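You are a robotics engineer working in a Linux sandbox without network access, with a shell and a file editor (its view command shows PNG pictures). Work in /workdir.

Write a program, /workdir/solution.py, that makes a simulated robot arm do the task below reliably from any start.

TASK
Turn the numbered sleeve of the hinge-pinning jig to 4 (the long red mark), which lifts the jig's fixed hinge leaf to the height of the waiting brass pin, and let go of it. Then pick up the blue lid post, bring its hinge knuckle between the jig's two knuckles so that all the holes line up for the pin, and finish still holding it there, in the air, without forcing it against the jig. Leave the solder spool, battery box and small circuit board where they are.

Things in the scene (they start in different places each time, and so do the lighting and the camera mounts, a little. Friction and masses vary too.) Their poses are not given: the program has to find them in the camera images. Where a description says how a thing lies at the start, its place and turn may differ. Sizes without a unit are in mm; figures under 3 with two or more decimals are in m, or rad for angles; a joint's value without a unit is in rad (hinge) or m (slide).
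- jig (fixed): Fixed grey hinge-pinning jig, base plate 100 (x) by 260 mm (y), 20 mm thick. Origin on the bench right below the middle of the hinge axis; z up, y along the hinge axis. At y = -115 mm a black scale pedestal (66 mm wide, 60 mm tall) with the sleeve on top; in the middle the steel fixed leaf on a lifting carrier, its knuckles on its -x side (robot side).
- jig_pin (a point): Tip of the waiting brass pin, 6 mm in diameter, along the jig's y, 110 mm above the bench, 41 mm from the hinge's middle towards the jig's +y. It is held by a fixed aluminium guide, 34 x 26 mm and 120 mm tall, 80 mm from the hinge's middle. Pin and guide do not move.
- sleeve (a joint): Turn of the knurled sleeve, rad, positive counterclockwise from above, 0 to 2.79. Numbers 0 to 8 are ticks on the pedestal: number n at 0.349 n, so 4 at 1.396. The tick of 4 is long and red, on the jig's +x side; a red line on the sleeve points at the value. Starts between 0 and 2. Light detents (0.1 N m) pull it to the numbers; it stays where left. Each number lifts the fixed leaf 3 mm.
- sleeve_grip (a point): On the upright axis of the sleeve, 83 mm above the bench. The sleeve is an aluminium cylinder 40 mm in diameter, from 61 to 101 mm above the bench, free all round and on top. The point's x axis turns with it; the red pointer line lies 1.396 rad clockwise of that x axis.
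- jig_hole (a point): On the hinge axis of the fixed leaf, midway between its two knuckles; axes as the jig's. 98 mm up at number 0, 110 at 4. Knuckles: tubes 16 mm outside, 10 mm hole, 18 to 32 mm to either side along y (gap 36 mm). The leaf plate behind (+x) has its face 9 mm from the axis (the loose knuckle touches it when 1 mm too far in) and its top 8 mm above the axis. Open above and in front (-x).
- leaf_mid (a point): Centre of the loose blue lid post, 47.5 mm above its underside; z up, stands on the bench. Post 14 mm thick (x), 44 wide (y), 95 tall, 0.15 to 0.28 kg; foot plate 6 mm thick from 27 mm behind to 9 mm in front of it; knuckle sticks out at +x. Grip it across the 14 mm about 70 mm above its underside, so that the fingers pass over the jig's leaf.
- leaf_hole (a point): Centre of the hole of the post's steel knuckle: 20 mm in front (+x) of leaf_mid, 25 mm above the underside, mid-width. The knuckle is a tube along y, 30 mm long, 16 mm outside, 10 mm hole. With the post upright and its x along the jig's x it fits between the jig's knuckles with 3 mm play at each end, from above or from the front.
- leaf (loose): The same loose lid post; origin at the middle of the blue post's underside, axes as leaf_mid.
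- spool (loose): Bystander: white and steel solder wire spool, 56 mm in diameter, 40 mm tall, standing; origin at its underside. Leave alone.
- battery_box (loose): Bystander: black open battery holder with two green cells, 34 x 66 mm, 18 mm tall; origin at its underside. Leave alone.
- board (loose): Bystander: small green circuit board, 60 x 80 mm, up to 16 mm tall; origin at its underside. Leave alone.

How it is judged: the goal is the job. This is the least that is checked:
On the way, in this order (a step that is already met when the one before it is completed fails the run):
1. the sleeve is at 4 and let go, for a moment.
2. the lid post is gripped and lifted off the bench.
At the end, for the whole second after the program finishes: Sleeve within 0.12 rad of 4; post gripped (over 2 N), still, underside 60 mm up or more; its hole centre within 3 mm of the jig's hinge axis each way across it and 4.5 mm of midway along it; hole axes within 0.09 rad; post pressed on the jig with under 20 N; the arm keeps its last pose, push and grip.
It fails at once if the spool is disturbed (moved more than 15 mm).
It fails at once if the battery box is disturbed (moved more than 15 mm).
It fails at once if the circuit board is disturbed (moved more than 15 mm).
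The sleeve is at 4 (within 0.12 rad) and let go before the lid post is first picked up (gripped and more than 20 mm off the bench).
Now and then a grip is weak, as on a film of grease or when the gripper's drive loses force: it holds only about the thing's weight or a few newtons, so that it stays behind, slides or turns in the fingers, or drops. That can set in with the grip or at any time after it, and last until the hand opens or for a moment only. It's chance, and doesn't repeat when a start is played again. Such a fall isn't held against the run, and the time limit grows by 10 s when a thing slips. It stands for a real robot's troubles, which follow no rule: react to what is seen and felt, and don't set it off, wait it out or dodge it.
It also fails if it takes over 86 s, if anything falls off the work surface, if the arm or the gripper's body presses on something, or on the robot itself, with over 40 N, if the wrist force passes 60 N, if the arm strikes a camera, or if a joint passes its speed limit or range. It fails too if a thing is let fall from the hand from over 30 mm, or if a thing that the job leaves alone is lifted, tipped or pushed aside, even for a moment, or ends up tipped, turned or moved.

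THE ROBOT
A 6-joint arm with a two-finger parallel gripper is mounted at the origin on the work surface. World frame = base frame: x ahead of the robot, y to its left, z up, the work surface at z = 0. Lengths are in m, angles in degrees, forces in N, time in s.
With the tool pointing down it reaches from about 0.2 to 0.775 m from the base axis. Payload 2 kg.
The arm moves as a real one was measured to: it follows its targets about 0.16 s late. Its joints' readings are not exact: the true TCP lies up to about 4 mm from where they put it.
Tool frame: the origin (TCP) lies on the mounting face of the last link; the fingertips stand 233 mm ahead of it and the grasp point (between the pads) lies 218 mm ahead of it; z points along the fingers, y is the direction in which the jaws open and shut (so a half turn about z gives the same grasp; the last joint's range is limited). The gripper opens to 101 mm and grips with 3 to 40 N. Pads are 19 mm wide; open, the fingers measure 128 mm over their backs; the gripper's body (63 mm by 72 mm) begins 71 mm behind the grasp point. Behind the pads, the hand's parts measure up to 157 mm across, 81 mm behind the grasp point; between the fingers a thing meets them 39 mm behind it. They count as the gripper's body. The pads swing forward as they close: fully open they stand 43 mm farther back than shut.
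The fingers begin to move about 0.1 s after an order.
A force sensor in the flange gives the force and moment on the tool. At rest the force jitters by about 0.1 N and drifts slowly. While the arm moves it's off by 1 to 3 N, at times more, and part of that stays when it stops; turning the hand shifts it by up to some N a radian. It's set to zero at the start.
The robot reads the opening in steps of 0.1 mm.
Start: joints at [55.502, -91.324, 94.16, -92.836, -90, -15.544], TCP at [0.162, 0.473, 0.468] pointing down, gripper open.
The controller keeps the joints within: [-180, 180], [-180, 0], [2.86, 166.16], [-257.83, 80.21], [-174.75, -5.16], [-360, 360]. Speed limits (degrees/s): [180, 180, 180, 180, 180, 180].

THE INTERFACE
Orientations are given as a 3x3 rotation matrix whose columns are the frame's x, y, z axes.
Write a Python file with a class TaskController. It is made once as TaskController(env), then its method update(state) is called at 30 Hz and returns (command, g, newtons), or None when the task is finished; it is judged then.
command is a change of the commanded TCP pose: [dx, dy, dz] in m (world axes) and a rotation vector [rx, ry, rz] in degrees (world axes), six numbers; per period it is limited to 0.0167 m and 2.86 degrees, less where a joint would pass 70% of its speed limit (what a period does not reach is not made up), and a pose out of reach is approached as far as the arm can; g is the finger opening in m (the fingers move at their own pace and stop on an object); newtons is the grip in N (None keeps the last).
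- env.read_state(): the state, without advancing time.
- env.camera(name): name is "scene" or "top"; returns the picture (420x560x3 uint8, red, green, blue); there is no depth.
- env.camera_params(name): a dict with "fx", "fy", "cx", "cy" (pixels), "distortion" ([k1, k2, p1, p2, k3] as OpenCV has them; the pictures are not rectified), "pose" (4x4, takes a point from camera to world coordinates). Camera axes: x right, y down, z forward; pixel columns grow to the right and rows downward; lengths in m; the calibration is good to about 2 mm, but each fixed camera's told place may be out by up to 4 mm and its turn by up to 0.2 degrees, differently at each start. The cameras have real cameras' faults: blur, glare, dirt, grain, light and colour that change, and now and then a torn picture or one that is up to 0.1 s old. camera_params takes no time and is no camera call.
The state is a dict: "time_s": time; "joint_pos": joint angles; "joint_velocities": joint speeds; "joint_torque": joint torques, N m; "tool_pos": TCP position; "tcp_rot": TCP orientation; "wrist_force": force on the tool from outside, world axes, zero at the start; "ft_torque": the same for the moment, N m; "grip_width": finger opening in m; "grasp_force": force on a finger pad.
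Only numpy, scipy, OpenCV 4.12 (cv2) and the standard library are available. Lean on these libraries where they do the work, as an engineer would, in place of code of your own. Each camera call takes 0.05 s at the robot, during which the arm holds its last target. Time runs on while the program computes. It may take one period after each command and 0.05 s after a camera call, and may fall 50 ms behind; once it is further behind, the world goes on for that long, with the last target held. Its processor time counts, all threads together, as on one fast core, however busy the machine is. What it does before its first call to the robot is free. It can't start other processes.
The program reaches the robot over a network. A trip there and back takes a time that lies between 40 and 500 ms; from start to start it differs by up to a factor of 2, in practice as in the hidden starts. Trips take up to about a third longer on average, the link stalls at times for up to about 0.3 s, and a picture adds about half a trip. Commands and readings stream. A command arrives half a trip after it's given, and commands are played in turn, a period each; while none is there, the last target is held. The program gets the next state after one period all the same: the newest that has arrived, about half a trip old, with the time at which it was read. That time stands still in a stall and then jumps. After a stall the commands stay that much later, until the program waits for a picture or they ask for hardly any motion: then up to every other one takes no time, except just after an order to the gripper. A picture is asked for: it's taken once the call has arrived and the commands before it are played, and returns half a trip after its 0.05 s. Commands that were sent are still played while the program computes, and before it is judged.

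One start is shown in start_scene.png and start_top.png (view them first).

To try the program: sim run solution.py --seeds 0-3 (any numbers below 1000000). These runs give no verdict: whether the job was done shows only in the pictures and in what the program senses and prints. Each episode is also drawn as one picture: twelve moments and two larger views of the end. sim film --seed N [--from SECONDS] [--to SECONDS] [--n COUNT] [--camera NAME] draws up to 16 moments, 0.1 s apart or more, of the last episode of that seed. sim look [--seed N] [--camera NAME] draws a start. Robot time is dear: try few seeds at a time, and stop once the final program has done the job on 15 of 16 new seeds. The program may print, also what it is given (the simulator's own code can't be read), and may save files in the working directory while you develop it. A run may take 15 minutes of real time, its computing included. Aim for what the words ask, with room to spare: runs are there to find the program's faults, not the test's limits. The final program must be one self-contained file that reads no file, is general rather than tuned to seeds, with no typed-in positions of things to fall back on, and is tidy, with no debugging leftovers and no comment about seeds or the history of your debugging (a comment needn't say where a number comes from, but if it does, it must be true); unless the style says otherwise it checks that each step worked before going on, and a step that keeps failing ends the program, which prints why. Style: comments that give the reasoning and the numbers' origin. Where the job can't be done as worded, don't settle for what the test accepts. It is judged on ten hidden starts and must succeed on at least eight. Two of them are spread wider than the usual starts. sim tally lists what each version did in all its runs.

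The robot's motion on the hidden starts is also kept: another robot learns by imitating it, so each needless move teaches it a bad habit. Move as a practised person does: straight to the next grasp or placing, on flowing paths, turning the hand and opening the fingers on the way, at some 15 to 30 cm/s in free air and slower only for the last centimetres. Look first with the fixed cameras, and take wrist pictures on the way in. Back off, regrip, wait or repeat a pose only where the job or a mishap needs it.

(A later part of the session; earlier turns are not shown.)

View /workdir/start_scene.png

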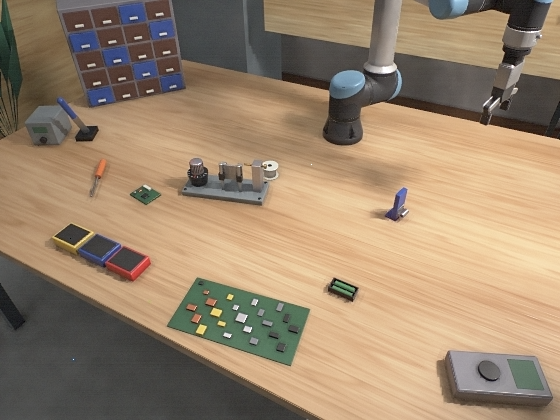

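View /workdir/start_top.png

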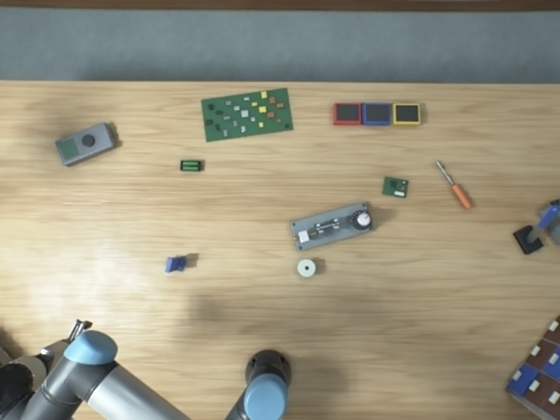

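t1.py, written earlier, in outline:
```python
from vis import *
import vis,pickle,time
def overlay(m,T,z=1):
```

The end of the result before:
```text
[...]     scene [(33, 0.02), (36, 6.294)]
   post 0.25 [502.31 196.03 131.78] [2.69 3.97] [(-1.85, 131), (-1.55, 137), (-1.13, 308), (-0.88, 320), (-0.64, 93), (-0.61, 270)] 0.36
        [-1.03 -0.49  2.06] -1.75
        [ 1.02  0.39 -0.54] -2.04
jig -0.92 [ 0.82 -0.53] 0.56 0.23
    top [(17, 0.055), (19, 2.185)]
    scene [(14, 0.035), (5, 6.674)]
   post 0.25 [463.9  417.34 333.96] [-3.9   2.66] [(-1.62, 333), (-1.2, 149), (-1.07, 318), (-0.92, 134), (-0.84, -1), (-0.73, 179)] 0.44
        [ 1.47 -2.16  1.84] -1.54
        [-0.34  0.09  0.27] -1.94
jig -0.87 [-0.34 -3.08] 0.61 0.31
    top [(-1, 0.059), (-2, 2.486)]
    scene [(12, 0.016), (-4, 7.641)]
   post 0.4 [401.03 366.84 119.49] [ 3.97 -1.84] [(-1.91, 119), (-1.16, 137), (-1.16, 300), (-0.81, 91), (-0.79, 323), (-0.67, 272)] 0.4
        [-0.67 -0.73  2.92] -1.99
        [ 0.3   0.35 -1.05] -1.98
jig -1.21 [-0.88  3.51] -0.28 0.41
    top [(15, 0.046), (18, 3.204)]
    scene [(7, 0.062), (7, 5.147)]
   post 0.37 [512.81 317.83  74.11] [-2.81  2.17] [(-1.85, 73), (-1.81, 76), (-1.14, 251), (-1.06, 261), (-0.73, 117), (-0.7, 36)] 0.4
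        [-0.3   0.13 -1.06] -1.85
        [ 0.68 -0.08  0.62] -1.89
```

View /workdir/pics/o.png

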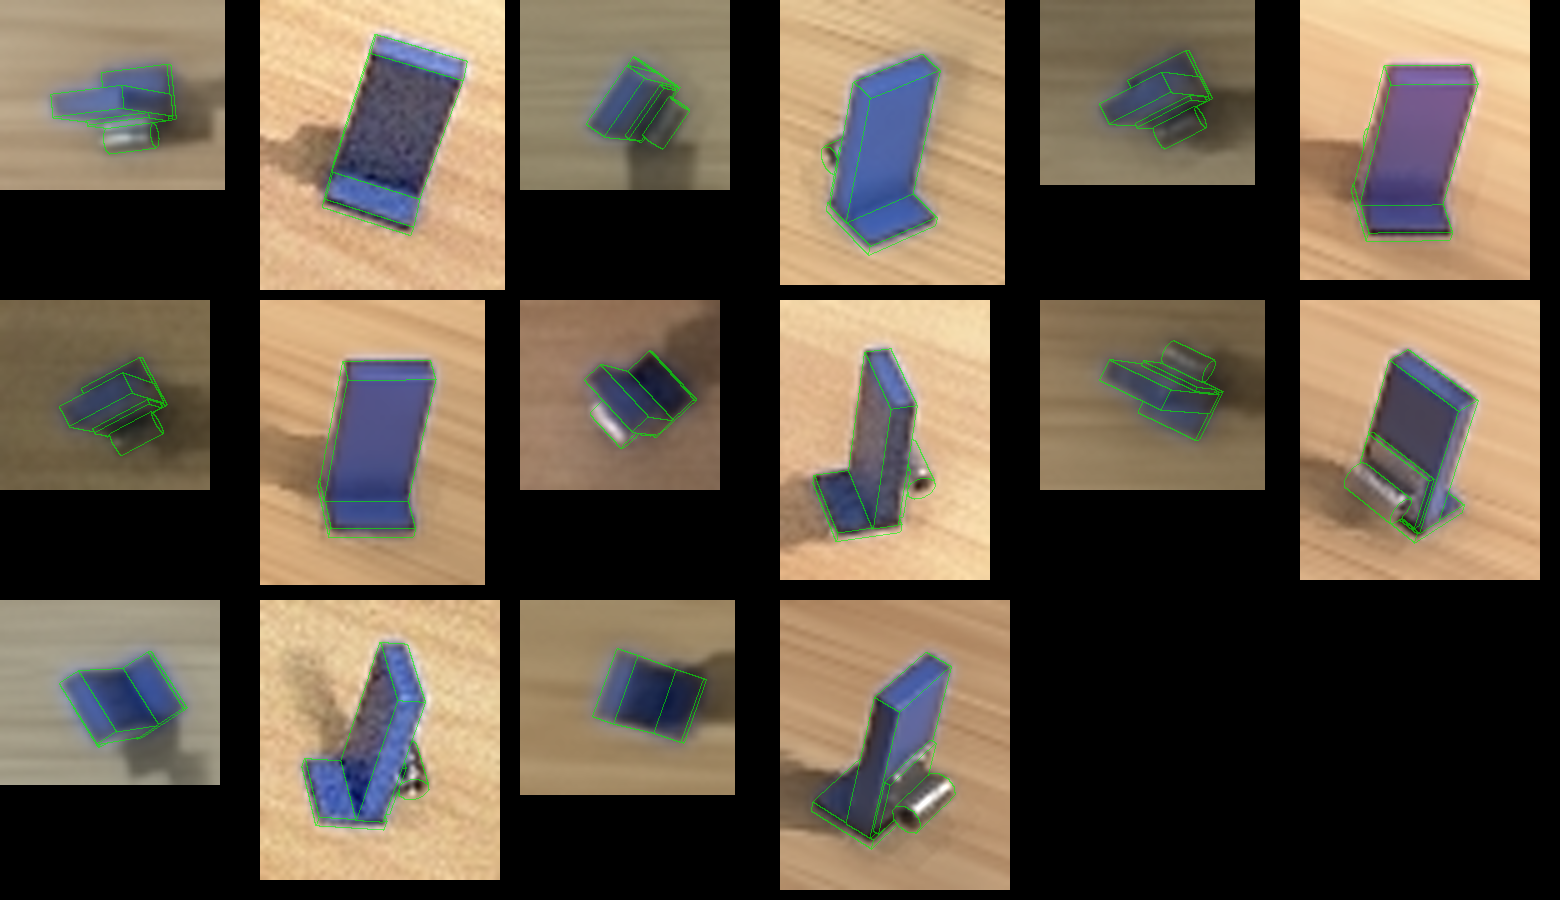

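```bash
cd /workdir; cat > mot.py <<'E'


# ---------------------------------------------------------------- motion

PERIOD = 1 / 30
GRASP_AHEAD = 0.218               # grasp point ahead of the TCP
FAST = 0.28                       # m/s in free air
SLOW = 0.05                       # m/s for the last centimetre
ACCELERATION = 0.7                # m/s^2
TURN_RATE = np.radians(80)        # just under the interface's 2.86 degrees a period


def hand_down(jaw_yaw):
    """Tool pointing down with its jaws opening along the given compass direction."""
    y = np.array([np.cos(jaw_yaw), np.sin(jaw_yaw), 0.0])
    return np.column_stack([np.cross(y, -UP), y, -UP])


def hand_pose(position, rotation):
    T = pose(position)
    T[:3, :3] = rotation
    return T


def rotvec_between(A, B):
    return Rotation.from_matrix(B[:3, :3] @ A[:3, :3].T).as_rotvec()


def rounded(corners, radius):
    """Dense points along a polyline whose corners are cut by parabolas."""
    t = np.linspace(0, 1, 60)[:, None]
    points = [corners[:1]]
    for before, corner, after in zip(corners, corners[1:], corners[2:]):
        a, b = (corner + (n - corner) * min(0.6 if end else 0.5, radius / (np.linalg.norm(n - corner) + 1e-9))
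                for n, end in ((before, len(points) == 1), (after, np.array_equal(after, corners[-1]))))
        points.append((1 - t) ** 2 * a + 2 * t * (1 - t) * corner + t ** 2 * b)
    return np.vstack(points + [corners[-1:]])


def trajectory(start, goal, via=(), turn_between=(0, 0), speed=FAST, arrive=SLOW, radius=0.1):
    """One hand pose per period along a rounded path from start to goal.

    The hand turns on the way, except within turn_between metres of the two ends, and
    the last centimetre is taken at the speed `arrive`.
    """
    points = rounded(np.array([start[:3, 3], *via, goal[:3, 3]]), radius)
    along = np.r_[0, np.cumsum(np.linalg.norm(np.diff(points, axis=0), axis=1) + 1e-7)]
    length = along[-1]
    s = np.linspace(0, length, 400)
    turn = rotvec_between(start, goal)
    first, last = np.minimum(turn_between, 0.3 * length)
    share = gaussian_filter1d(np.clip((s - first) / (length - first - last), 0, 1), 6, mode="nearest")
    share = (share - share[0]) / (share[-1] - share[0])
    # Speeds are planned along a measure that also counts turning, at FAST per TURN_RATE.
    step = np.maximum(np.diff(s), np.diff(share) * np.linalg.norm(turn) * speed / TURN_RATE)
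    u = np.r_[0, np.cumsum(step)]
    limit = np.where(length - s < 0.01, arrive, speed)
    limit[[0, -1]] = 0
    v = np.sqrt((limit ** 2 + 2 * ACCELERATION * np.abs(u[:, None] - u)).min(1))
    times = np.r_[0, np.cumsum(2 * step / (v[1:] + v[:-1]))]
    ticks = np.arange(1, np.ceil(times[-1] / PERIOD) + 1) * PERIOD
    at = np.interp(ticks, times, s)
    positions = np.column_stack([np.interp(at, along, c) for c in points.T])
    turns = Rotation.from_rotvec(np.outer(np.interp(at, s, share), turn)).as_matrix()
    return [hand_pose(p, R @ start[:3, :3]) for p, R in zip(positions, turns)]
E
cat > e1.py <<'E'
import pickle,os
class TaskController:
    def __init__(s, env):
        s.env=env; s.C={'top':Camera(env.camera_params('top'),0.8),'scene':Camera(env.camera_params('scene'),0.6)}
        s.state=env.read_state(); s.tcp=hand_pose(s.state['tool_pos'],s.state['tcp_rot']); s.hand=s.tcp@pose((0,0,GRASP_AHEAD))
        s.g=0.1;s.N=10; s.job=s.run(); s.log=[]; s.tag='';s.pics=[];s.n=0
    def update(s,st):
        s.state=st; s.log.append((s.tag,s.hand.copy(),s.g,st))
        try: next(s.job)
        except StopIteration:
            pickle.dump((s.log,s.pics,{n:s.env.camera_params(n) for n in s.C}),open('data/e1.pkl','wb')); return None
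        tcp=s.hand@pose((0,0,-GRASP_AHEAD)); c=np.r_[tcp[:3,3]-s.tcp[:3,3],np.degrees(rotvec_between(s.tcp,tcp))]; s.tcp=tcp
        return c,s.g,s.N
    def move(s,*a,**k):
        for s.hand in trajectory(s.hand,*a,**k): yield
    def wait(s,t):
        for _ in range(int(t*30)): yield
    def look(s):
        P={n:s.env.camera(n) for n in s.C}; s.pics.append((s.tag,P,s.hand.copy(),s.env.read_state())); return P
    def run(s):
        P=s.look(); J,c=find_jig(s.C,P); yaw=(yaw_of(J['top'])+yaw_of(J['scene']))/2
        jig=pose(.65*J['top'][:3,3]+.35*J['scene'][:3,3],(0,0,yaw))
        e=pointer_evidence(s.C['top'],P['top'],J['top'])[0][np.r_[-10:60]].argmax()-10; print(e)
        xy,_=spot_post(s.C,P,(.02,.05,.08))
        V=[(Match(s.C[n],P[n],POST,on_bench([*xy,0]),10),(lambda q,o=(J[n]-jig)[:2,3]:on_bench([*(q[:2]+o),q[2]]))) for n in s.C]
        st=np.array([.002,.002,.06])
        H=[fit(V,[*xy,y],st,3) for y in np.radians(np.arange(0,360,30))]; q=fit(V,min(H,key=lambda q:cost(V,q)),st)
        p=apply(jig,(0,-.115,.080)); s.g=.064; s.tag='go'
        yield from s.move(hand_pose(p,hand_down(yaw)),[p+.1*UP],(0,.04))
        s.tag='settle';yield from s.wait(.8)
        s.tag='close';s.g=.02;yield from s.wait(1.5)
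        f0=s.log[-45][3]['wrist_force']
        s.tag='centre'
        for i in range(60):
            f=s.state['wrist_force']-f0; s.hand=s.hand.copy(); s.hand[:2,3]+=np.clip(f[:2]*2e-4,-.003,.003)/30; yield
        s.tag='firm';s.N=20;yield from s.wait(.7)
        s.tag='turn'; ang=np.radians(80-20*round(e/20))
        for i in range(75):
            f=s.state['wrist_force']-f0; s.hand=s.hand.copy(); s.hand[:2,3]+=np.clip(f[:2]*2e-4,-.003,.003)/30
            s.hand[:3,:3]=hand_down(yaw+ang*(i+1)/75); yield
        s.tag='turned';yield from s.wait(.8); s.look()
        s.tag='open';s.g=.06;yield from s.wait(1); s.look()
        p=np.r_[q[:2],.07]; cur=yaw+ang; jy=cur+wrap(2*(q[2]-cur))/2; s.tag='topost'
        yield from s.move(hand_pose(p,hand_down(jy)),[s.hand[:3,3]+.11*UP,p+.11*UP],(.04,.04))
        s.tag='settle';yield from s.wait(.5); s.look()
        s.tag='close';s.g=.0;s.N=30;yield from s.wait(1.5); s.look()
        inhand=np.linalg.inv(s.hand)@on_bench(q)
        G=jig@pose((-.02-.025,0,.085))@np.linalg.inv(inhand); s.tag='carry'
        yield from s.move(G,[p+.11*UP,G[:3,3]+.04*UP-.05*jig[:3,0]],(.03,.03))
        s.tag='settle';yield from s.wait(.6); s.look()
        G=jig@pose((-.02-.011,0,.085))@np.linalg.inv(inhand); s.tag='in'
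        yield from s.move(G);yield from s.wait(.6); s.look()
E
cat vis.py mot.py e1.py > x.py; sim run x.py --seeds 1; cat > l1.py <<'E'
from t1 import *
L,pics,cp=pickle.load(open('data/e1.pkl','rb'))
for i,(tag,h,g,s) in enumerate(L):
    if i%(8 if tag in('go','topost','carry') else 2 if tag in('turn','close') else 4):continue
    R=s['tcp_rot'];p=s['tool_pos']+.218*R[:,2]
    print(i,tag,round(s['time_s'],2),h[:3,3]*1e3,(p-h[:3,3])*1e3,'yaw',round(np.degrees(np.arctan2(R[1,1],R[0,1])),1),'w',round(s['grip_width']*1e3,1),round(s['grasp_force'],1),'F',s['wrist_force'],'M',(s['ft_torque']*1e3).round())
E
python3 l1.py
```

```text
seed 1: ran (27.47 s, 0.58 s of it while the program computed)
  peaks (forces smoothed over 0.04 s; joint_speed as a share of its limit): {'wrist_N': 17.97, 'joint_speed': 0.55}
  printed:
    17
seed 1 drawn, picture: /workdir/pics/film_9_1.png
1 run
0  0.0 [162.39 472.89 250.49] [0. 0. 0.] yaw -19.0 w 100.8 0.0 F [0. 0. 0.] M [9. 6. 3.]
8 go 1.35 [179.68 455.12 248.22] [-17.04  17.53   2.25] yaw -18.9 w 100.5 0.0 F [-0.01  0.3   0.44] M [79. -5.  0.]
16 go 1.61 [227.19 406.27 241.97] [-53.2   54.81   7.01] yaw -18.4 w 76.5 0.0 F [-1.36  2.46 -0.78] M [95. 96. 21.]
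24 go 1.88 [279.04 352.97 235.16] [-65.81  68.41   8.79] yaw -16.0 w 64.0 0.0 F [0.11 1.53 1.45] M [23. 22.  3.]
32 go 2.15 [330.88 299.67 228.34] [-64.85  67.71   8.69] yaw -12.8 w 64.0 0.0 F [ 0.4   2.24 -0.4 ] M [9. 8. 4.]
40 go 2.42 [382.73 246.37 221.53] [-64.93  67.83   8.66] yaw -9.6 w 64.0 0.0 F [ 0.35 -0.18  0.88] M [11.  3. -7.]
48 go 2.67 [434.57 193.08 214.71] [-66.61  69.58   8.88] yaw -6.5 w 64.0 0.0 F [1.06 0.96 1.14] M [-1. -4.  3.]
56 go 2.95 [486.42 139.78 207.9 ] [-65.09  67.97   8.71] yaw -3.2 w 64.0 0.0 F [-0.78  0.62  0.3 ] M [ 16. -11.   0.]
64 go 3.22 [538.26  86.48 201.08] [-65.11  67.95   8.79] yaw 0.0 w 64.0 0.0 F [ 1.37  1.78 -0.7 ] M [ 11.   8. -14.]
72 go 3.48 [590.11  33.18 194.27] [-65.16  67.9    8.87] yaw 3.2 w 64.0 0.0 F [ 1.4   1.65 -0.63] M [ 10. -12. -15.]
80 go 3.75 [641.91 -20.08 186.9 ] [-65.13  67.8    9.5 ] yaw 6.4 w 64.0 0.0 F [ 2.66  2.04 -0.13] M [ 5. -0. -5.]
88 go 4.01 [688.85 -68.33 157.87] [-61.8   64.35  31.77] yaw 9.5 w 64.0 0.0 F [ 0.32  2.69 -0.87] M [ 10.  -7. -11.]
96 go 4.28 [698.63 -78.39 100.73] [-20.98  22.28  67.27] yaw 12.8 w 64.0 0.0 F [1.82 1.95 0.69] M [-66. -85.  -5.]
104 go 4.55 [698.63 -78.39  81.85] [-1.17  1.18 31.94] yaw 15.1 w 64.0 0.0 F [2.93 2.06 0.58] M [-10. -47. -23.]
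108 settle 4.68 [698.63 -78.39  80.  ] [-0.33  0.23 15.59] yaw 15.4 w 64.0 0.0 F [ 1.79  1.62 -0.59] M [  7. -17. -17.]
112 settle 4.79 [698.63 -78.39  80.  ] [-0.12  0.07  7.38] yaw 15.4 w 64.0 0.0 F [1.25 1.94 0.41] M [ 10.  -1. -26.]
116 settle 4.95 [698.63 -78.39  80.  ] [-0.09  0.03  1.38] yaw 15.5 w 64.0 0.0 F [1.28 1.52 0.03] M [ 20.  10. -31.]
120 settle 5.08 [698.63 -78.39  80.  ] [-0.05  0.01  0.25] yaw 15.5 w 64.0 0.0 F [1.26 2.25 0.45] M [ 16.  -3. -13.]
124 settle 5.21 [698.63 -78.39  80.  ] [-0.01  0.01  0.08] yaw 15.5 w 64.0 0.0 F [1.55 1.96 0.64] M [  7.  -7. -27.]
128 settle 5.34 [698.63 -78.39  80.  ] [-0.01 -0.01  0.01] yaw 15.5 w 64.0 0.0 F [1.51 2.13 0.59] M [ 23. -17. -23.]
132 close 5.48 [698.63 -78.39  80.  ] [ 0.   -0.01 -0.  ] yaw 15.5 w 64.0 0.0 F [1.42 2.36 0.47] M [ 16. -14. -30.]
134 close 5.55 [698.63 -78.39  80.  ] [-0.01 -0.   -0.01] yaw 15.5 w 64.0 0.0 F [1.35 2.12 0.67] M [ 32.  -9. -20.]
136 close 5.61 [698.63 -78.39  80.  ] [0.01 0.   0.02] yaw 15.5 w 64.0 0.0 F [1.41 2.06 0.72] M [ 28. -15. -17.]
138 close 5.68 [698.63 -78.39  80.  ] [-0.01  0.01 -0.  ] yaw 15.5 w 64.0 0.0 F [1.42 2.02 0.6 ] M [ 11.  -6. -17.]
140 close 5.72 [698.63 -78.39  80.  ] [-0. -0.  0.] yaw 15.5 w 64.0 0.0 F [1.39 2.08 0.75] M [ 28.  -6. -29.]
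142 close 5.82 [698.63 -78.39  80.  ] [ 0.   -0.    0.01] yaw 15.5 w 53.7 0.0 F [1.52 2.09 0.32] M [ 14. -12. -28.]
144 close 5.88 [698.63 -78.39  80.  ] [-0.01 -0.01 -0.  ] yaw 15.5 w 45.2 0.0 F [1.42 2.11 0.41] M [ 16. -17. -22.]
146 close 5.94 [698.63 -78.39  80.  ] [-0.66 -0.25  0.14] yaw 15.5 w 41.0 6.8 F [-13.2    1.68  13.04] M [-244. 4679. -107.]
148 close 6.02 [698.63 -78.39  80.  ] [-0.92 -0.33  0.36] yaw 15.4 w 40.5 6.9 F [-12.85   1.72  11.15] M [-221. 4609. -123.]
150 close 6.08 [698.63 -78.39  80.  ] [-0.95 -0.35  0.38] yaw 15.4 w 40.3 6.9 F [-12.79   1.46  11.31] M [-223. 4599. -118.]
152 close 6.15 [698.63 -78.39  80.  ] [-0.97 -0.34  0.37] yaw 15.4 w 40.3 7.0 F [-12.94   1.6   11.2 ] M [-214. 4610. -131.]
154 close 6.2 [698.63 -78.39  80.  ] [-0.97 -0.34  0.37] yaw 15.4 w 40.3 7.0 F [-12.89   1.74  11.31] M [-203. 4616. -118.]
156 close 6.28 [698.63 -78.39  80.  ] [-0.96 -0.32  0.39] yaw 15.4 w 40.3 7.0 F [-12.94   1.63  10.94] M [-208. 4614. -118.]
158 close 6.35 [698.63 -78.39  80.  ] [-0.96 -0.33  0.37] yaw 15.4 w 40.3 7.0 F [-12.87   1.39  10.97] M [-218. 4617. -125.]
160 close 6.41 [698.63 -78.39  80.  ] [-0.96 -0.34  0.38] yaw 15.4 w 40.3 7.0 F [-13.06   1.42  11.19] M [-206. 4618. -111.]
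162 close 6.48 [698.63 -78.39  80.  ] [-0.97 -0.35  0.37] yaw 15.4 w 40.3 7.0 F [-12.81   1.64  11.17] M [-223. 4607. -116.]
164 close 6.55 [698.63 -78.39  80.  ] [-0.97 -0.35  0.36] yaw 15.4 w 40.3 7.0 F [-12.83   1.59  11.15] M [-205. 4625. -124.]
166 close 6.62 [698.63 -78.39  80.  ] [-0.97 -0.35  0.37] yaw 15.4 w 40.3 7.0 F [-13.02   1.51  11.25] M [-201. 4614. -114.]
168 close 6.67 [698.63 -78.39  80.  ] [-0.96 -0.33  0.37] yaw 15.4 w 40.3 7.0 F [-13.04   1.5   11.5 ] M [-198. 4623. -116.]
170 close 6.75 [698.63 -78.39  80.  ] [-0.96 -0.35  0.37] yaw 15.4 w 40.3 7.0 F [-12.87   1.73  11.2 ] M [-206. 4619. -119.]
172 close 6.79 [698.63 -78.39  80.  ] [-0.97 -0.34  0.37] yaw 15.4 w 40.3 7.0 F [-12.64   1.56  11.2 ] M [-210. 4627. -113.]
174 close 6.88 [698.63 -78.39  80.  ] [-0.96 -0.34  0.38] yaw 15.4 w 40.3 7.0 F [-12.97   1.81  11.23] M [-217. 4619. -124.]
176 close 6.95 [698.63 -78.39  80.  ] [-0.96 -0.35  0.39] yaw 15.4 w 40.3 7.0 F [-12.85   1.69  11.05] M [-214. 4618. -119.]
180 centre 7.08 [698.25 -78.42  80.  ] [-0.58 -0.32  0.38] yaw 15.4 w 40.3 7.0 F [-12.95   1.55  11.53] M [-215. 4614. -126.]
184 centre 7.22 [697.87 -78.44  80.  ] [-0.22 -0.32  0.38] yaw 15.4 w 40.3 6.9 F [-12.78   1.91  11.4 ] M [-214. 4591. -107.]
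188 centre 7.35 [697.49 -78.46  80.  ] [-0.02 -0.32  0.44] yaw 15.4 w 40.0 6.8 F [-12.78   1.14  11.78] M [-259. 4521. -121.]
192 centre 7.48 [697.15 -78.49  80.  ] [ 0.2  -0.31  0.48] yaw 15.4 w 39.9 7.3 F [-9.28  1.35  9.86] M [-290. 3440.  -96.]
196 centre 7.62 [696.89 -78.52  80.  ] [ 0.35 -0.28  0.5 ] yaw 15.4 w 39.9 7.7 F [-6.08  1.35  7.98] M [-325. 2424.  -76.]
200 centre 7.74 [696.73 -78.55  80.  ] [ 0.41 -0.24  0.5 ] yaw 15.5 w 39.9 8.0 F [-2.76  1.01  6.94] M [-346. 1514.  -76.]
204 centre 7.88 [696.65 -78.59  80.  ] [ 0.42 -0.22  0.5 ] yaw 15.5 w 39.9 8.3 F [-0.18  0.94  5.52] M [-355.  704.  -75.]
208 centre 8.01 [696.62 -78.63  80.  ] [ 0.4  -0.2   0.52] yaw 15.5 w 39.9 8.5 F [1.46 1.06 4.78] M [-337.  204.  -77.]
212 centre 8.15 [696.64 -78.66  80.  ] [ 0.34 -0.16  0.51] yaw 15.5 w 39.9 8.6 F [2.55 1.17 4.41] M [-305. -104.  -89.]
216 centre 8.26 [696.67 -78.69  80.  ] [ 0.29 -0.14  0.51] yaw 15.5 w 39.9 8.6 F [2.91 1.1  4.18] M [-274. -212.  -80.]
220 centre 8.42 [696.72 -78.72  80.  ] [ 0.26 -0.13  0.54] yaw 15.5 w 39.9 8.6 F [2.92 1.4  4.4 ] M [-201. -210.  -73.]
224 centre 8.54 [696.75 -78.74  80.  ] [ 0.22 -0.1   0.52] yaw 15.5 w 39.9 8.6 F [2.59 1.71 4.4 ] M [-156. -133.  -72.]
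228 centre 8.68 [696.78 -78.76  80.  ] [ 0.21 -0.09  0.51] yaw 15.5 w 39.9 8.6 F [2.24 1.82 4.73] M [-97. -20. -76.]
232 centre 8.8 [696.8  -78.78  80.  ] [ 0.21 -0.08  0.53] yaw 15.5 w 39.9 8.7 F [1.72 1.97 4.65] M [-53.  97. -82.]
236 centre 8.94 [696.8  -78.78  80.  ] [ 0.2  -0.08  0.51] yaw 15.5 w 39.9 8.7 F [1.43 1.92 5.25] M [-27. 183. -79.]
240 firm 9.07 [696.8  -78.78  80.  ] [ 0.21 -0.09  0.52] yaw 15.5 w 39.9 8.7 F [1.21 2.32 5.12] M [ 11. 244. -83.]
244 firm 9.21 [696.8  -78.78  80.  ] [ 0.22 -0.08  0.61] yaw 15.5 w 39.6 20.5 F [0.61 2.29 6.47] M [ 61. 512. -82.]
248 firm 9.35 [696.8  -78.78  80.  ] [ 0.21 -0.09  0.6 ] yaw 15.5 w 39.6 20.5 F [0.78 2.23 6.41] M [ 56. 513. -70.]
252 firm 9.48 [696.8  -78.78  80.  ] [ 0.22 -0.07  0.61] yaw 15.5 w 39.6 20.5 F [0.8  2.52 6.61] M [ 62. 508. -84.]
256 firm 9.62 [696.8  -78.78  80.  ] [ 0.21 -0.09  0.61] yaw 15.5 w 39.6 20.5 F [0.84 2.51 6.54] M [ 56. 515. -92.]
258 turn 9.67 [696.8  -78.78  80.  ] [ 0.23 -0.09  0.62] yaw 15.5 w 39.6 20.5 F [0.8  2.46 6.38] M [ 67. 510. -70.]
260 turn 9.72 [696.79 -78.78  80.  ] [ 0.22 -0.09  0.6 ] yaw 15.5 w 39.6 20.5 F [0.96 2.17 6.4 ] M [ 55. 510. -79.]
262 turn 9.82 [696.79 -78.78  80.  ] [ 0.23 -0.09  0.61] yaw 15.5 w 39.6 20.5 F [0.8  2.42 6.42] M [ 57. 506. -80.]
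264 turn 9.88 [696.78 -78.78  80.  ] [ 0.24 -0.09  0.61] yaw 15.5 w 39.6 20.5 F [0.78 2.51 6.61] M [  57.  515. -100.]
266 turn 9.95 [696.77 -78.78  80.  ] [ 0.23 -0.09  0.59] yaw 15.9 w 39.6 20.5 F [0.35 2.31 6.19] M [  36.  591. -129.]
268 turn 10.01 [696.75 -78.78  80.  ] [ 0.22 -0.1   0.61] yaw 16.8 w 39.6 20.5 F [0.32 2.45 6.42] M [  35.  720. -162.]
270 turn 10.07 [696.74 -78.78  80.  ] [ 0.21 -0.12  0.6 ] yaw 17.9 w 39.6 20.5 F [0.18 2.6  6.55] M [  19.  840. -190.]
272 turn 10.14 [696.72 -78.78  80.  ] [ 0.17 -0.15  0.61] yaw 19.5 w 39.6 20.5 F [-0.35  2.06  7.4 ] M [  -6. 1057. -248.]
274 turn 10.21 [696.69 -78.78  80.  ] [ 0.13 -0.16  0.6 ] yaw 21.0 w 39.6 20.5 F [-1.18  2.35  7.57] M [ -50. 1220. -271.]
276 turn 10.28 [696.66 -78.78  80.  ] [ 0.11 -0.19  0.59] yaw 22.6 w 39.6 20.5 F [-1.75  1.93  7.49] M [ -70. 1372. -251.]
278 turn 10.35 [696.61 -78.78  80.  ] [ 0.09 -0.23  0.6 ] yaw 24.4 w 39.6 20.6 F [-2.43  2.11  7.99] M [-132. 1564. -215.]
280 turn 10.41 [696.56 -78.78  80.  ] [ 0.1  -0.23  0.6 ] yaw 25.8 w 39.6 20.6 F [-2.82  2.3   7.92] M [-181. 1694. -153.]
282 turn 10.48 [696.5  -78.78  80.  ] [ 0.08 -0.26  0.59] yaw 27.6 w 39.6 20.7 F [-2.85  2.33  8.39] M [-253. 1826.  -97.]
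284 turn 10.55 [696.45 -78.79  80.  ] [ 0.09 -0.29  0.59] yaw 29.2 w 39.6 20.7 F [-3.67  1.92  7.75] M [-321. 1924.  -51.]
286 turn 10.61 [696.38 -78.79  80.  ] [ 0.1  -0.34  0.6 ] yaw 30.6 w 39.6 20.8 F [-3.3   2.11  7.77] M [-379. 1977.  -43.]
288 turn 10.68 [696.31 -78.79  80.  ] [ 0.12 -0.35  0.61] yaw 32.2 w 39.6 20.8 F [-4.43  1.77  8.2 ] M [-428. 2027.  -32.]
290 turn 10.75 [696.23 -78.8   80.  ] [ 0.13 -0.38  0.61] yaw 34.0 w 39.6 20.8 F [-4.1   2.15  7.99] M [-509. 2069.  -68.]
292 turn 10.82 [696.15 -78.8   80.  ] [ 0.13 -0.41  0.6 ] yaw 35.6 w 39.6 20.7 F [-4.57  2.51  8.13] M [-556. 2078. -139.]
294 turn 10.88 [696.07 -78.8   80.  ] [ 0.15 -0.45  0.6 ] yaw 37.2 w 39.6 20.7 F [-4.03  1.67  8.01] M [-609. 2053. -208.]
296 turn 10.94 [696.   -78.81  80.  ] [ 0.16 -0.49  0.59] yaw 38.6 w 39.6 20.6 F [-4.14  2.22  8.5 ] M [-673. 2029. -251.]
298 turn 11.02 [695.93 -78.81  80.  ] [ 0.16 -0.52  0.6 ] yaw 40.3 w 39.6 20.6 F [-4.13  1.7   8.03] M [-740. 1978. -285.]
300 turn 11.08 [695.85 -78.82  80.  ] [ 0.16 -0.55  0.58] yaw 41.9 w 39.6 20.6 F [-4.61  1.54  8.55] M [-821. 1921. -307.]
302 turn 11.14 [695.78 -78.83  80.  ] [ 0.21 -0.58  0.61] yaw 43.3 w 39.6 20.6 F [-3.62  1.37  7.24] M [-911. 1859. -262.]
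304 turn 11.22 [695.71 -78.85  80.  ] [ 0.19 -0.63  0.6 ] yaw 45.1 w 39.6 20.6 F [-3.57  1.3   7.78] M [-1002.  1790.  -202.]
306 turn 11.28 [695.64 -78.86  80.  ] [ 0.22 -0.65  0.62] yaw 46.5 w 39.6 20.6 F [-3.41  1.25  7.21] M [-1094.  1726.  -152.]
308 turn 11.34 [695.58 -78.88  80.  ] [ 0.21 -0.69  0.59] yaw 48.1 w 39.6 20.7 F [-3.3   1.42  7.17] M [-1179.  1650.  -107.]
310 turn 11.4 [695.52 -78.89  80.  ] [ 0.22 -0.7   0.61] yaw 49.6 w 39.6 20.7 F [-2.68  0.47  6.64] M [-1259.  1567.   -79.]
312 turn 11.47 [695.46 -78.92  80.  ] [ 0.22 -0.74  0.6 ] yaw 51.4 w 39.6 20.7 F [-2.51 -0.03  6.33] M [-1351.  1495.   -54.]
314 turn 11.55 [695.41 -78.95  80.  ] [ 0.21 -0.77  0.61] yaw 53.1 w 39.6 20.6 F [-2.54  0.16  6.96] M [-1442.  1413.   -79.]
316 turn 11.62 [695.36 -78.98  80.  ] [ 0.22 -0.8   0.62] yaw 54.7 w 39.6 20.6 F [-3.14 -0.03  6.04] M [-1517.  1343.  -126.]
318 turn 11.68 [695.3  -79.02  80.  ] [ 0.22 -0.8   0.61] yaw 56.1 w 39.6 20.6 F [-2.42 -0.55  5.95] M [-1582.  1272.  -178.]
320 turn 11.75 [695.25 -79.06  80.  ] [ 0.21 -0.82  0.59] yaw 57.9 w 39.6 20.5 F [-2.03 -0.01  6.11] M [-1646.  1220.  -256.]
322 turn 11.82 [695.21 -79.09  80.  ] [ 0.22 -0.86  0.61] yaw 59.5 w 39.6 20.5 F [-2.01 -0.15  6.06] M [-1689.  1171.  -293.]
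324 turn 11.88 [695.16 -79.12  80.  ] [ 0.24 -0.87  0.62] yaw 60.9 w 39.6 20.5 F [-2.24 -0.31  6.16] M [-1750.  1127.  -325.]
326 turn 11.95 [695.11 -79.16  80.  ] [ 0.23 -0.91  0.6 ] yaw 62.7 w 39.6 20.5 F [-1.62 -0.64  6.09] M [-1806.  1065.  -316.]
328 turn 12.02 [695.07 -79.2   80.  ] [ 0.23 -0.93  0.61] yaw 64.3 w 39.6 20.5 F [-0.84 -0.94  5.48] M [-1863.   990.  -267.]
330 turn 12.07 [695.04 -79.24  80.  ] [ 0.23 -0.94  0.61] yaw 65.7 w 39.6 20.5 F [-1.24 -0.41  5.01] M [-1933.   959.  -220.]
332 turn 12.15 [695.   -79.28  80.  ] [ 0.23 -0.99  0.61] yaw 67.5 w 39.6 20.6 F [-1.4  -0.68  5.  ] M [-2009.   887.  -150.]
336 turned 12.28 [695.   -79.28  80.  ] [ 0.17 -1.11  0.63] yaw 70.7 w 39.6 20.6 F [-1.27 -1.06  5.07] M [-2130.   781.   -67.]
340 turned 12.41 [695.   -79.28  80.  ] [ 0.12 -1.24  0.6 ] yaw 73.6 w 39.6 20.6 F [-1.43 -1.37  5.45] M [-2229.   684.   -96.]
344 turned 12.53 [695.   -79.28  80.  ] [ 0.1 -1.3  0.6] yaw 75.0 w 39.6 20.5 F [-1.28 -1.17  5.16] M [-2254.   658.  -145.]
348 turned 12.68 [695.   -79.28  80.  ] [ 0.09 -1.32  0.63] yaw 75.3 w 39.6 20.5 F [-1.15 -1.01  5.24] M [-2249.   654.  -178.]
352 turned 12.82 [695.   -79.28  80.  ] [ 0.09 -1.31  0.61] yaw 75.4 w 39.6 20.5 F [-1.14 -0.9   5.19] M [-2263.   649.  -176.]
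356 turned 12.95 [695.   -79.28  80.  ] [ 0.08 -1.33  0.61] yaw 75.4 w 39.6 20.5 F [-1.44 -0.82  5.54] M [-2266.   650.  -179.]
360 open 13.66 [695.   -79.28  80.  ] [ 0.09 -1.33  0.62] yaw 75.4 w 39.6 20.5 F [-1.32 -0.91  5.17] M [-2262.   658.  -179.]
364 open 13.8 [695.   -79.28  80.  ] [ 0.08 -1.31  0.6 ] yaw 75.4 w 40.0 5.5 F [ 0.03 -1.12 -1.92] M [-2025.   241.  -126.]
368 open 13.93 [695.   -79.28  80.  ] [-0.02 -0.06  0.  ] yaw 75.5 w 56.2 0.0 F [0.48 6.09 0.34] M [ 43.  13. -86.]
372 open 14.07 [695.   -79.28  80.  ] [-0.01 -0.02 -0.  ] yaw 75.5 w 60.0 0.0 F [0.51 5.82 0.27] M [ 32.  -2. -82.]
376 open 14.2 [695.   -79.28  80.  ] [-0.    0.01  0.  ] yaw 75.5 w 60.0 0.0 F [ 0.67  6.03 -0.04] M [ 26. -17. -95.]
380 open 14.31 [695.   -79.28  80.  ] [ 0.   -0.02  0.  ] yaw 75.5 w 60.0 0.0 F [0.76 6.05 0.18] M [ 33.   2. -83.]
384 open 14.46 [695.   -79.28  80.  ] [-0.01 -0.01 -0.01] yaw 75.5 w 60.0 0.0 F [ 0.55  5.94 -0.18] M [ 35.  -7. -83.]
392 topost 15.32 [695.   -79.28  94.  ] [ -0.01   0.01 -14.  ] yaw 75.5 w 60.0 0.0 F [ 0.76  6.08 -0.06] M [ 34.  -7. -88.]
400 topost 15.53 [691.47 -73.57 153.6 ] [  3.36  -5.68 -68.23] yaw 75.5 w 60.0 0.0 F [ 0.47  6.08 -1.16] M [ 21. -10. -88.]
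408 topost 15.85 [657.96 -19.46 186.53] [ 36.04 -58.21 -53.87] yaw 74.9 w 60.0 0.0 F [ 0.91  4.78 -0.54] M [-97. -78. -87.]
416 topost 16.12 [618.69  43.98 186.38] [ 51.45 -82.18  -6.85] yaw 72.4 w 60.0 0.0 F [ 0.38  4.24 -0.31] M [-20. -34. -90.]
424 topost 16.39 [579.39 107.45 184.52] [ 52.54 -83.7    2.28] yaw 69.7 w 60.0 0.0 F [1.73 5.79 0.12] M [ 46.  -5. -81.]
432 topost 16.65 [540.1  170.91 182.66] [ 53.77 -85.7    2.68] yaw 67.1 w 60.0 0.0 F [1.13 4.49 0.22] M [ 25.  -1. -89.]
440 topost 16.93 [501.77 232.82 169.19] [ 51.59 -82.16  14.18] yaw 64.3 w 60.0 0.0 F [2.43 4.74 0.73] M [ 27.  -7. -73.]
448 topost 17.19 [484.07 261.41 110.92] [ 30.6  -47.97  64.76] yaw 61.6 w 60.0 0.0 F [ 1.38  5.89 -0.81] M [ 47.   4. -78.]
456 topost 17.46 [484.07 261.41  78.25] [ 4.05 -5.18 52.7 ] yaw 59.0 w 60.0 0.0 F [1.34 5.25 1.05] M [152.  81. -64.]
464 settle 17.72 [484.07 261.41  70.  ] [ 0.13 -0.23 16.87] yaw 58.2 w 60.0 0.0 F [ 1.86  5.64 -0.37] M [ 37.   5. -74.]
468 settle 17.85 [484.07 261.41  70.  ] [ 0.01 -0.06  7.13] yaw 58.1 w 60.0 0.0 F [1.94 4.9  0.28] M [ 29.  -3. -83.]
472 settle 17.98 [484.07 261.41  70.  ] [-0.04 -0.02  2.  ] yaw 58.1 w 60.0 0.0 F [1.1  4.73 0.12] M [ 27.   4. -57.]
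476 settle 18.12 [484.07 261.41  70.  ] [-0.04 -0.01  0.34] yaw 58.1 w 60.0 0.0 F [1.6  4.55 0.41] M [ 27.   0. -61.]
480 close 18.86 [484.07 261.41  70.  ] [ 0.01 -0.01  0.02] yaw 58.1 w 60.0 0.0 F [1.25 4.29 0.62] M [ 30.  -4. -64.]
482 close 18.92 [484.07 261.41  70.  ] [-0.01  0.    0.  ] yaw 58.1 w 60.0 0.0 F [1.22 4.33 0.55] M [ 37.  -6. -63.]
484 close 18.99 [484.07 261.41  70.  ] [-0.    0.    0.01] yaw 58.1 w 60.0 0.0 F [1.45 4.59 0.48] M [ 28.   1. -66.]
486 close 19.05 [484.07 261.41  70.  ] [ 0.   -0.    0.02] yaw 58.1 w 60.0 0.0 F [1.42 4.76 0.49] M [ 36.  -4. -59.]
488 close 19.12 [484.07 261.41  70.  ] [-0. -0.  0.] yaw 58.1 w 52.9 0.0 F [1.16 4.56 0.19] M [ 37. -14. -65.]
490 close 19.19 [484.07 261.41  70.  ] [-0.   -0.01  0.  ] yaw 58.1 w 43.4 0.0 F [1.43 4.56 0.37] M [ 27.   7. -67.]
492 close 19.26 [484.07 261.41  70.  ] [0.   0.   0.01] yaw 58.1 w 34.9 0.0 F [1.21 4.21 0.32] M [ 38.  -2. -55.]
494 close 19.32 [484.07 261.41  70.  ] [-0.01 -0.    0.  ] yaw 58.1 w 27.5 0.0 F [1.51 4.44 0.43] M [ 25.   5. -57.]
496 close 19.38 [484.07 261.41  70.  ] [-0.01 -0.07  0.01] yaw 58.1 w 20.1 0.1 F [1.06 2.9  0.71] M [-282.   76.  -71.]
498 close 19.45 [484.07 261.41  70.  ] [0.15 0.02 0.21] yaw 58.1 w 13.3 27.0 F [1.78 4.09 0.12] M [ -24. -120.  -58.]
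500 close 19.52 [484.07 261.41  70.  ] [0.15 0.02 0.17] yaw 58.1 w 13.3 27.4 F [1.51 4.04 1.99] M [ 15. -49. -63.]
502 close 19.59 [484.07 261.41  70.  ] [0.15 0.   0.17] yaw 58.1 w 13.3 27.4 F [1.54 4.09 2.1 ] M [ 13. -44. -67.]
504 close 19.66 [484.07 261.41  70.  ] [0.13 0.01 0.16] yaw 58.1 w 13.3 27.4 F [1.42 4.13 2.27] M [ 10. -39. -58.]
506 close 19.73 [484.07 261.41  70.  ] [0.14 0.03 0.16] yaw 58.1 w 13.3 27.4 F [1.41 4.41 2.  ] M [ 11. -53. -60.]
508 close 19.78 [484.07 261.41  70.  ] [0.13 0.03 0.16] yaw 58.1 w 13.3 27.4 F [1.4  4.2  2.26] M [  5. -55. -62.]
510 close 19.86 [484.07 261.41  70.  ] [0.13 0.02 0.15] yaw 58.1 w 13.3 27.4 F [1.63 4.31 2.23] M [  8. -57. -66.]
512 close 19.93 [484.07 261.41  70.  ] [0.14 0.02 0.17] yaw 58.1 w 13.3 27.4 F [1.54 4.3  1.76] M [ 10. -49. -67.]
514 close 19.99 [484.07 261.41  70.  ] [0.14 0.02 0.16] yaw 58.1 w 13.3 27.4 F [1.54 4.21 2.13] M [ 11. -44. -54.]
516 close 20.05 [484.07 261.41  70.  ] [0.13 0.03 0.17] yaw 58.1 w 13.3 27.4 F [1.41 4.34 2.14] M [ 17. -45. -67.]
518 close 20.12 [484.07 261.41  70.  ] [0.14 0.02 0.16] yaw 58.1 w 13.3 27.4 F [1.37 4.3  2.2 ] M [ -4. -59. -60.]
520 close 20.17 [484.07 261.41  70.  ] [0.13 0.02 0.16] yaw 58.1 w 13.3 27.4 F [1.4  4.35 1.91] M [ 13. -47. -59.]
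522 close 20.26 [484.07 261.41  70.  ] [0.13 0.03 0.16] yaw 58.1 w 13.3 27.4 F [1.35 4.3  2.16] M [ 14. -40. -69.]
528 carry 21.03 [484.07 261.41  79.73] [ 0.14  0.02 -9.55] yaw 58.1 w 13.3 27.4 F [1.34 4.31 2.08] M [  8. -57. -61.]
536 carry 21.3 [484.41 260.46 126.7 ] [ -0.66   0.86 -50.14] yaw 58.1 w 13.3 26.9 F [ 1.57  4.84 -2.8 ] M [ 27.  -4. -71.]
544 carry 21.57 [494.25 233.36 168.09] [ -9.75  27.32 -51.47] yaw 65.9 w 13.3 26.9 F [ 0.15  4.55 -1.94] M [ 95. -10. -76.]
552 carry 21.84 [511.12 186.91 183.61] [-18.88  52.95 -23.14] yaw 86.2 w 13.3 26.9 F [ 0.22  6.43 -0.77] M [ 114.   25. -110.]
560 carry 22.11 [528.87 138.02 187.28] [-20.91  58.4   -6.45] yaw 107.5 w 13.3 26.9 F [-0.4   8.18 -1.99] M [  44.   -2. -123.]
568 carry 22.38 [546.77  89.11 190.06] [-21.28  58.84  -3.64] yaw 128.8 w 13.3 26.9 F [-2.86  6.35 -1.76] M [  36.    5. -122.]
576 carry 22.63 [568.88  41.99 189.14] [-26.1   58.61   0.13] yaw 149.4 w 13.3 26.9 F [-4.45  5.88 -1.05] M [  35.   30. -131.]
584 carry 22.91 [602.26  14.55 173.45] [-38.4   38.08  16.09] yaw 170.9 w 13.3 26.9 F [-4.46  6.32 -1.55] M [  29.   65. -122.]
592 carry 23.17 [620.54  19.32 158.37] [-27.37   0.22  20.39] yaw -170.1 w 13.3 26.9 F [-4.89  3.29 -1.53] M [-153.    7. -105.]
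600 settle 23.43 [624.6   20.44 155.  ] [-8.33 -1.94  6.38] yaw -164.9 w 13.3 26.9 F [-5.74  4.76 -1.77] M [ 20. -12. -97.]
604 settle 23.57 [624.6   20.44 155.  ] [-2.4  -0.55  1.6 ] yaw -164.6 w 13.3 26.9 F [-5.93  4.52 -1.59] M [  39.  -17. -113.]
608 settle 23.7 [624.6   20.44 155.  ] [-0.67 -0.1   0.15] yaw -164.5 w 13.3 26.9 F [-5.81  4.5  -1.87] M [  25.    4. -103.]
612 settle 23.83 [624.6   20.44 155.  ] [-0.23 -0.01 -0.15] yaw -164.5 w 13.3 26.9 F [-5.8   3.93 -1.45] M [ 23.  29. -94.]
616 in 24.57 [624.97  20.55 155.  ] [-0.49 -0.09 -0.2 ] yaw -164.5 w 13.3 26.9 F [-5.99  4.18 -1.58] M [  34.   25. -101.]
620 in 24.69 [631.17  22.26 155.  ] [-6.69 -1.81 -0.2 ] yaw -164.5 w 13.3 26.9 F [-5.92  4.23 -1.72] M [  26.   29. -103.]
624 in 24.82 [637.38  23.98 155.  ] [-12.54  -3.41  -0.19] yaw -164.5 w 13.3 26.9 F [-6.33  4.33 -1.79] M [  11.  109. -101.]
628 in 24.97 [638.09  24.18 155.  ] [-8.99 -2.45 -0.12] yaw -164.5 w 13.3 26.9 F [-6.05  4.08 -2.36] M [  21.   56. -109.]
632 in 25.09 [638.09  24.18 155.  ] [-3.71 -1.   -0.16] yaw -164.5 w 13.3 26.9 F [-5.12  4.37 -1.32] M [ 50. -41. -93.]
636 in 25.23 [638.09  24.18 155.  ] [-0.84 -0.19 -0.26] yaw -164.5 w 13.3 26.9 F [-6.07  4.41 -1.57] M [  42.   12. -103.]
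640 in 25.37 [638.09  24.18 155.  ] [-0.26 -0.03 -0.23] yaw -164.5 w 13.3 26.9 F [-6.18  4.36 -1.7 ] M [  31.   23. -113.]
644 in 25.5 [638.09  24.18 155.  ] [-0.14  0.02 -0.21] yaw -164.5 w 13.3 26.9 F [-6.18  4.27 -1.77] M [  24.   26. -107.]
```

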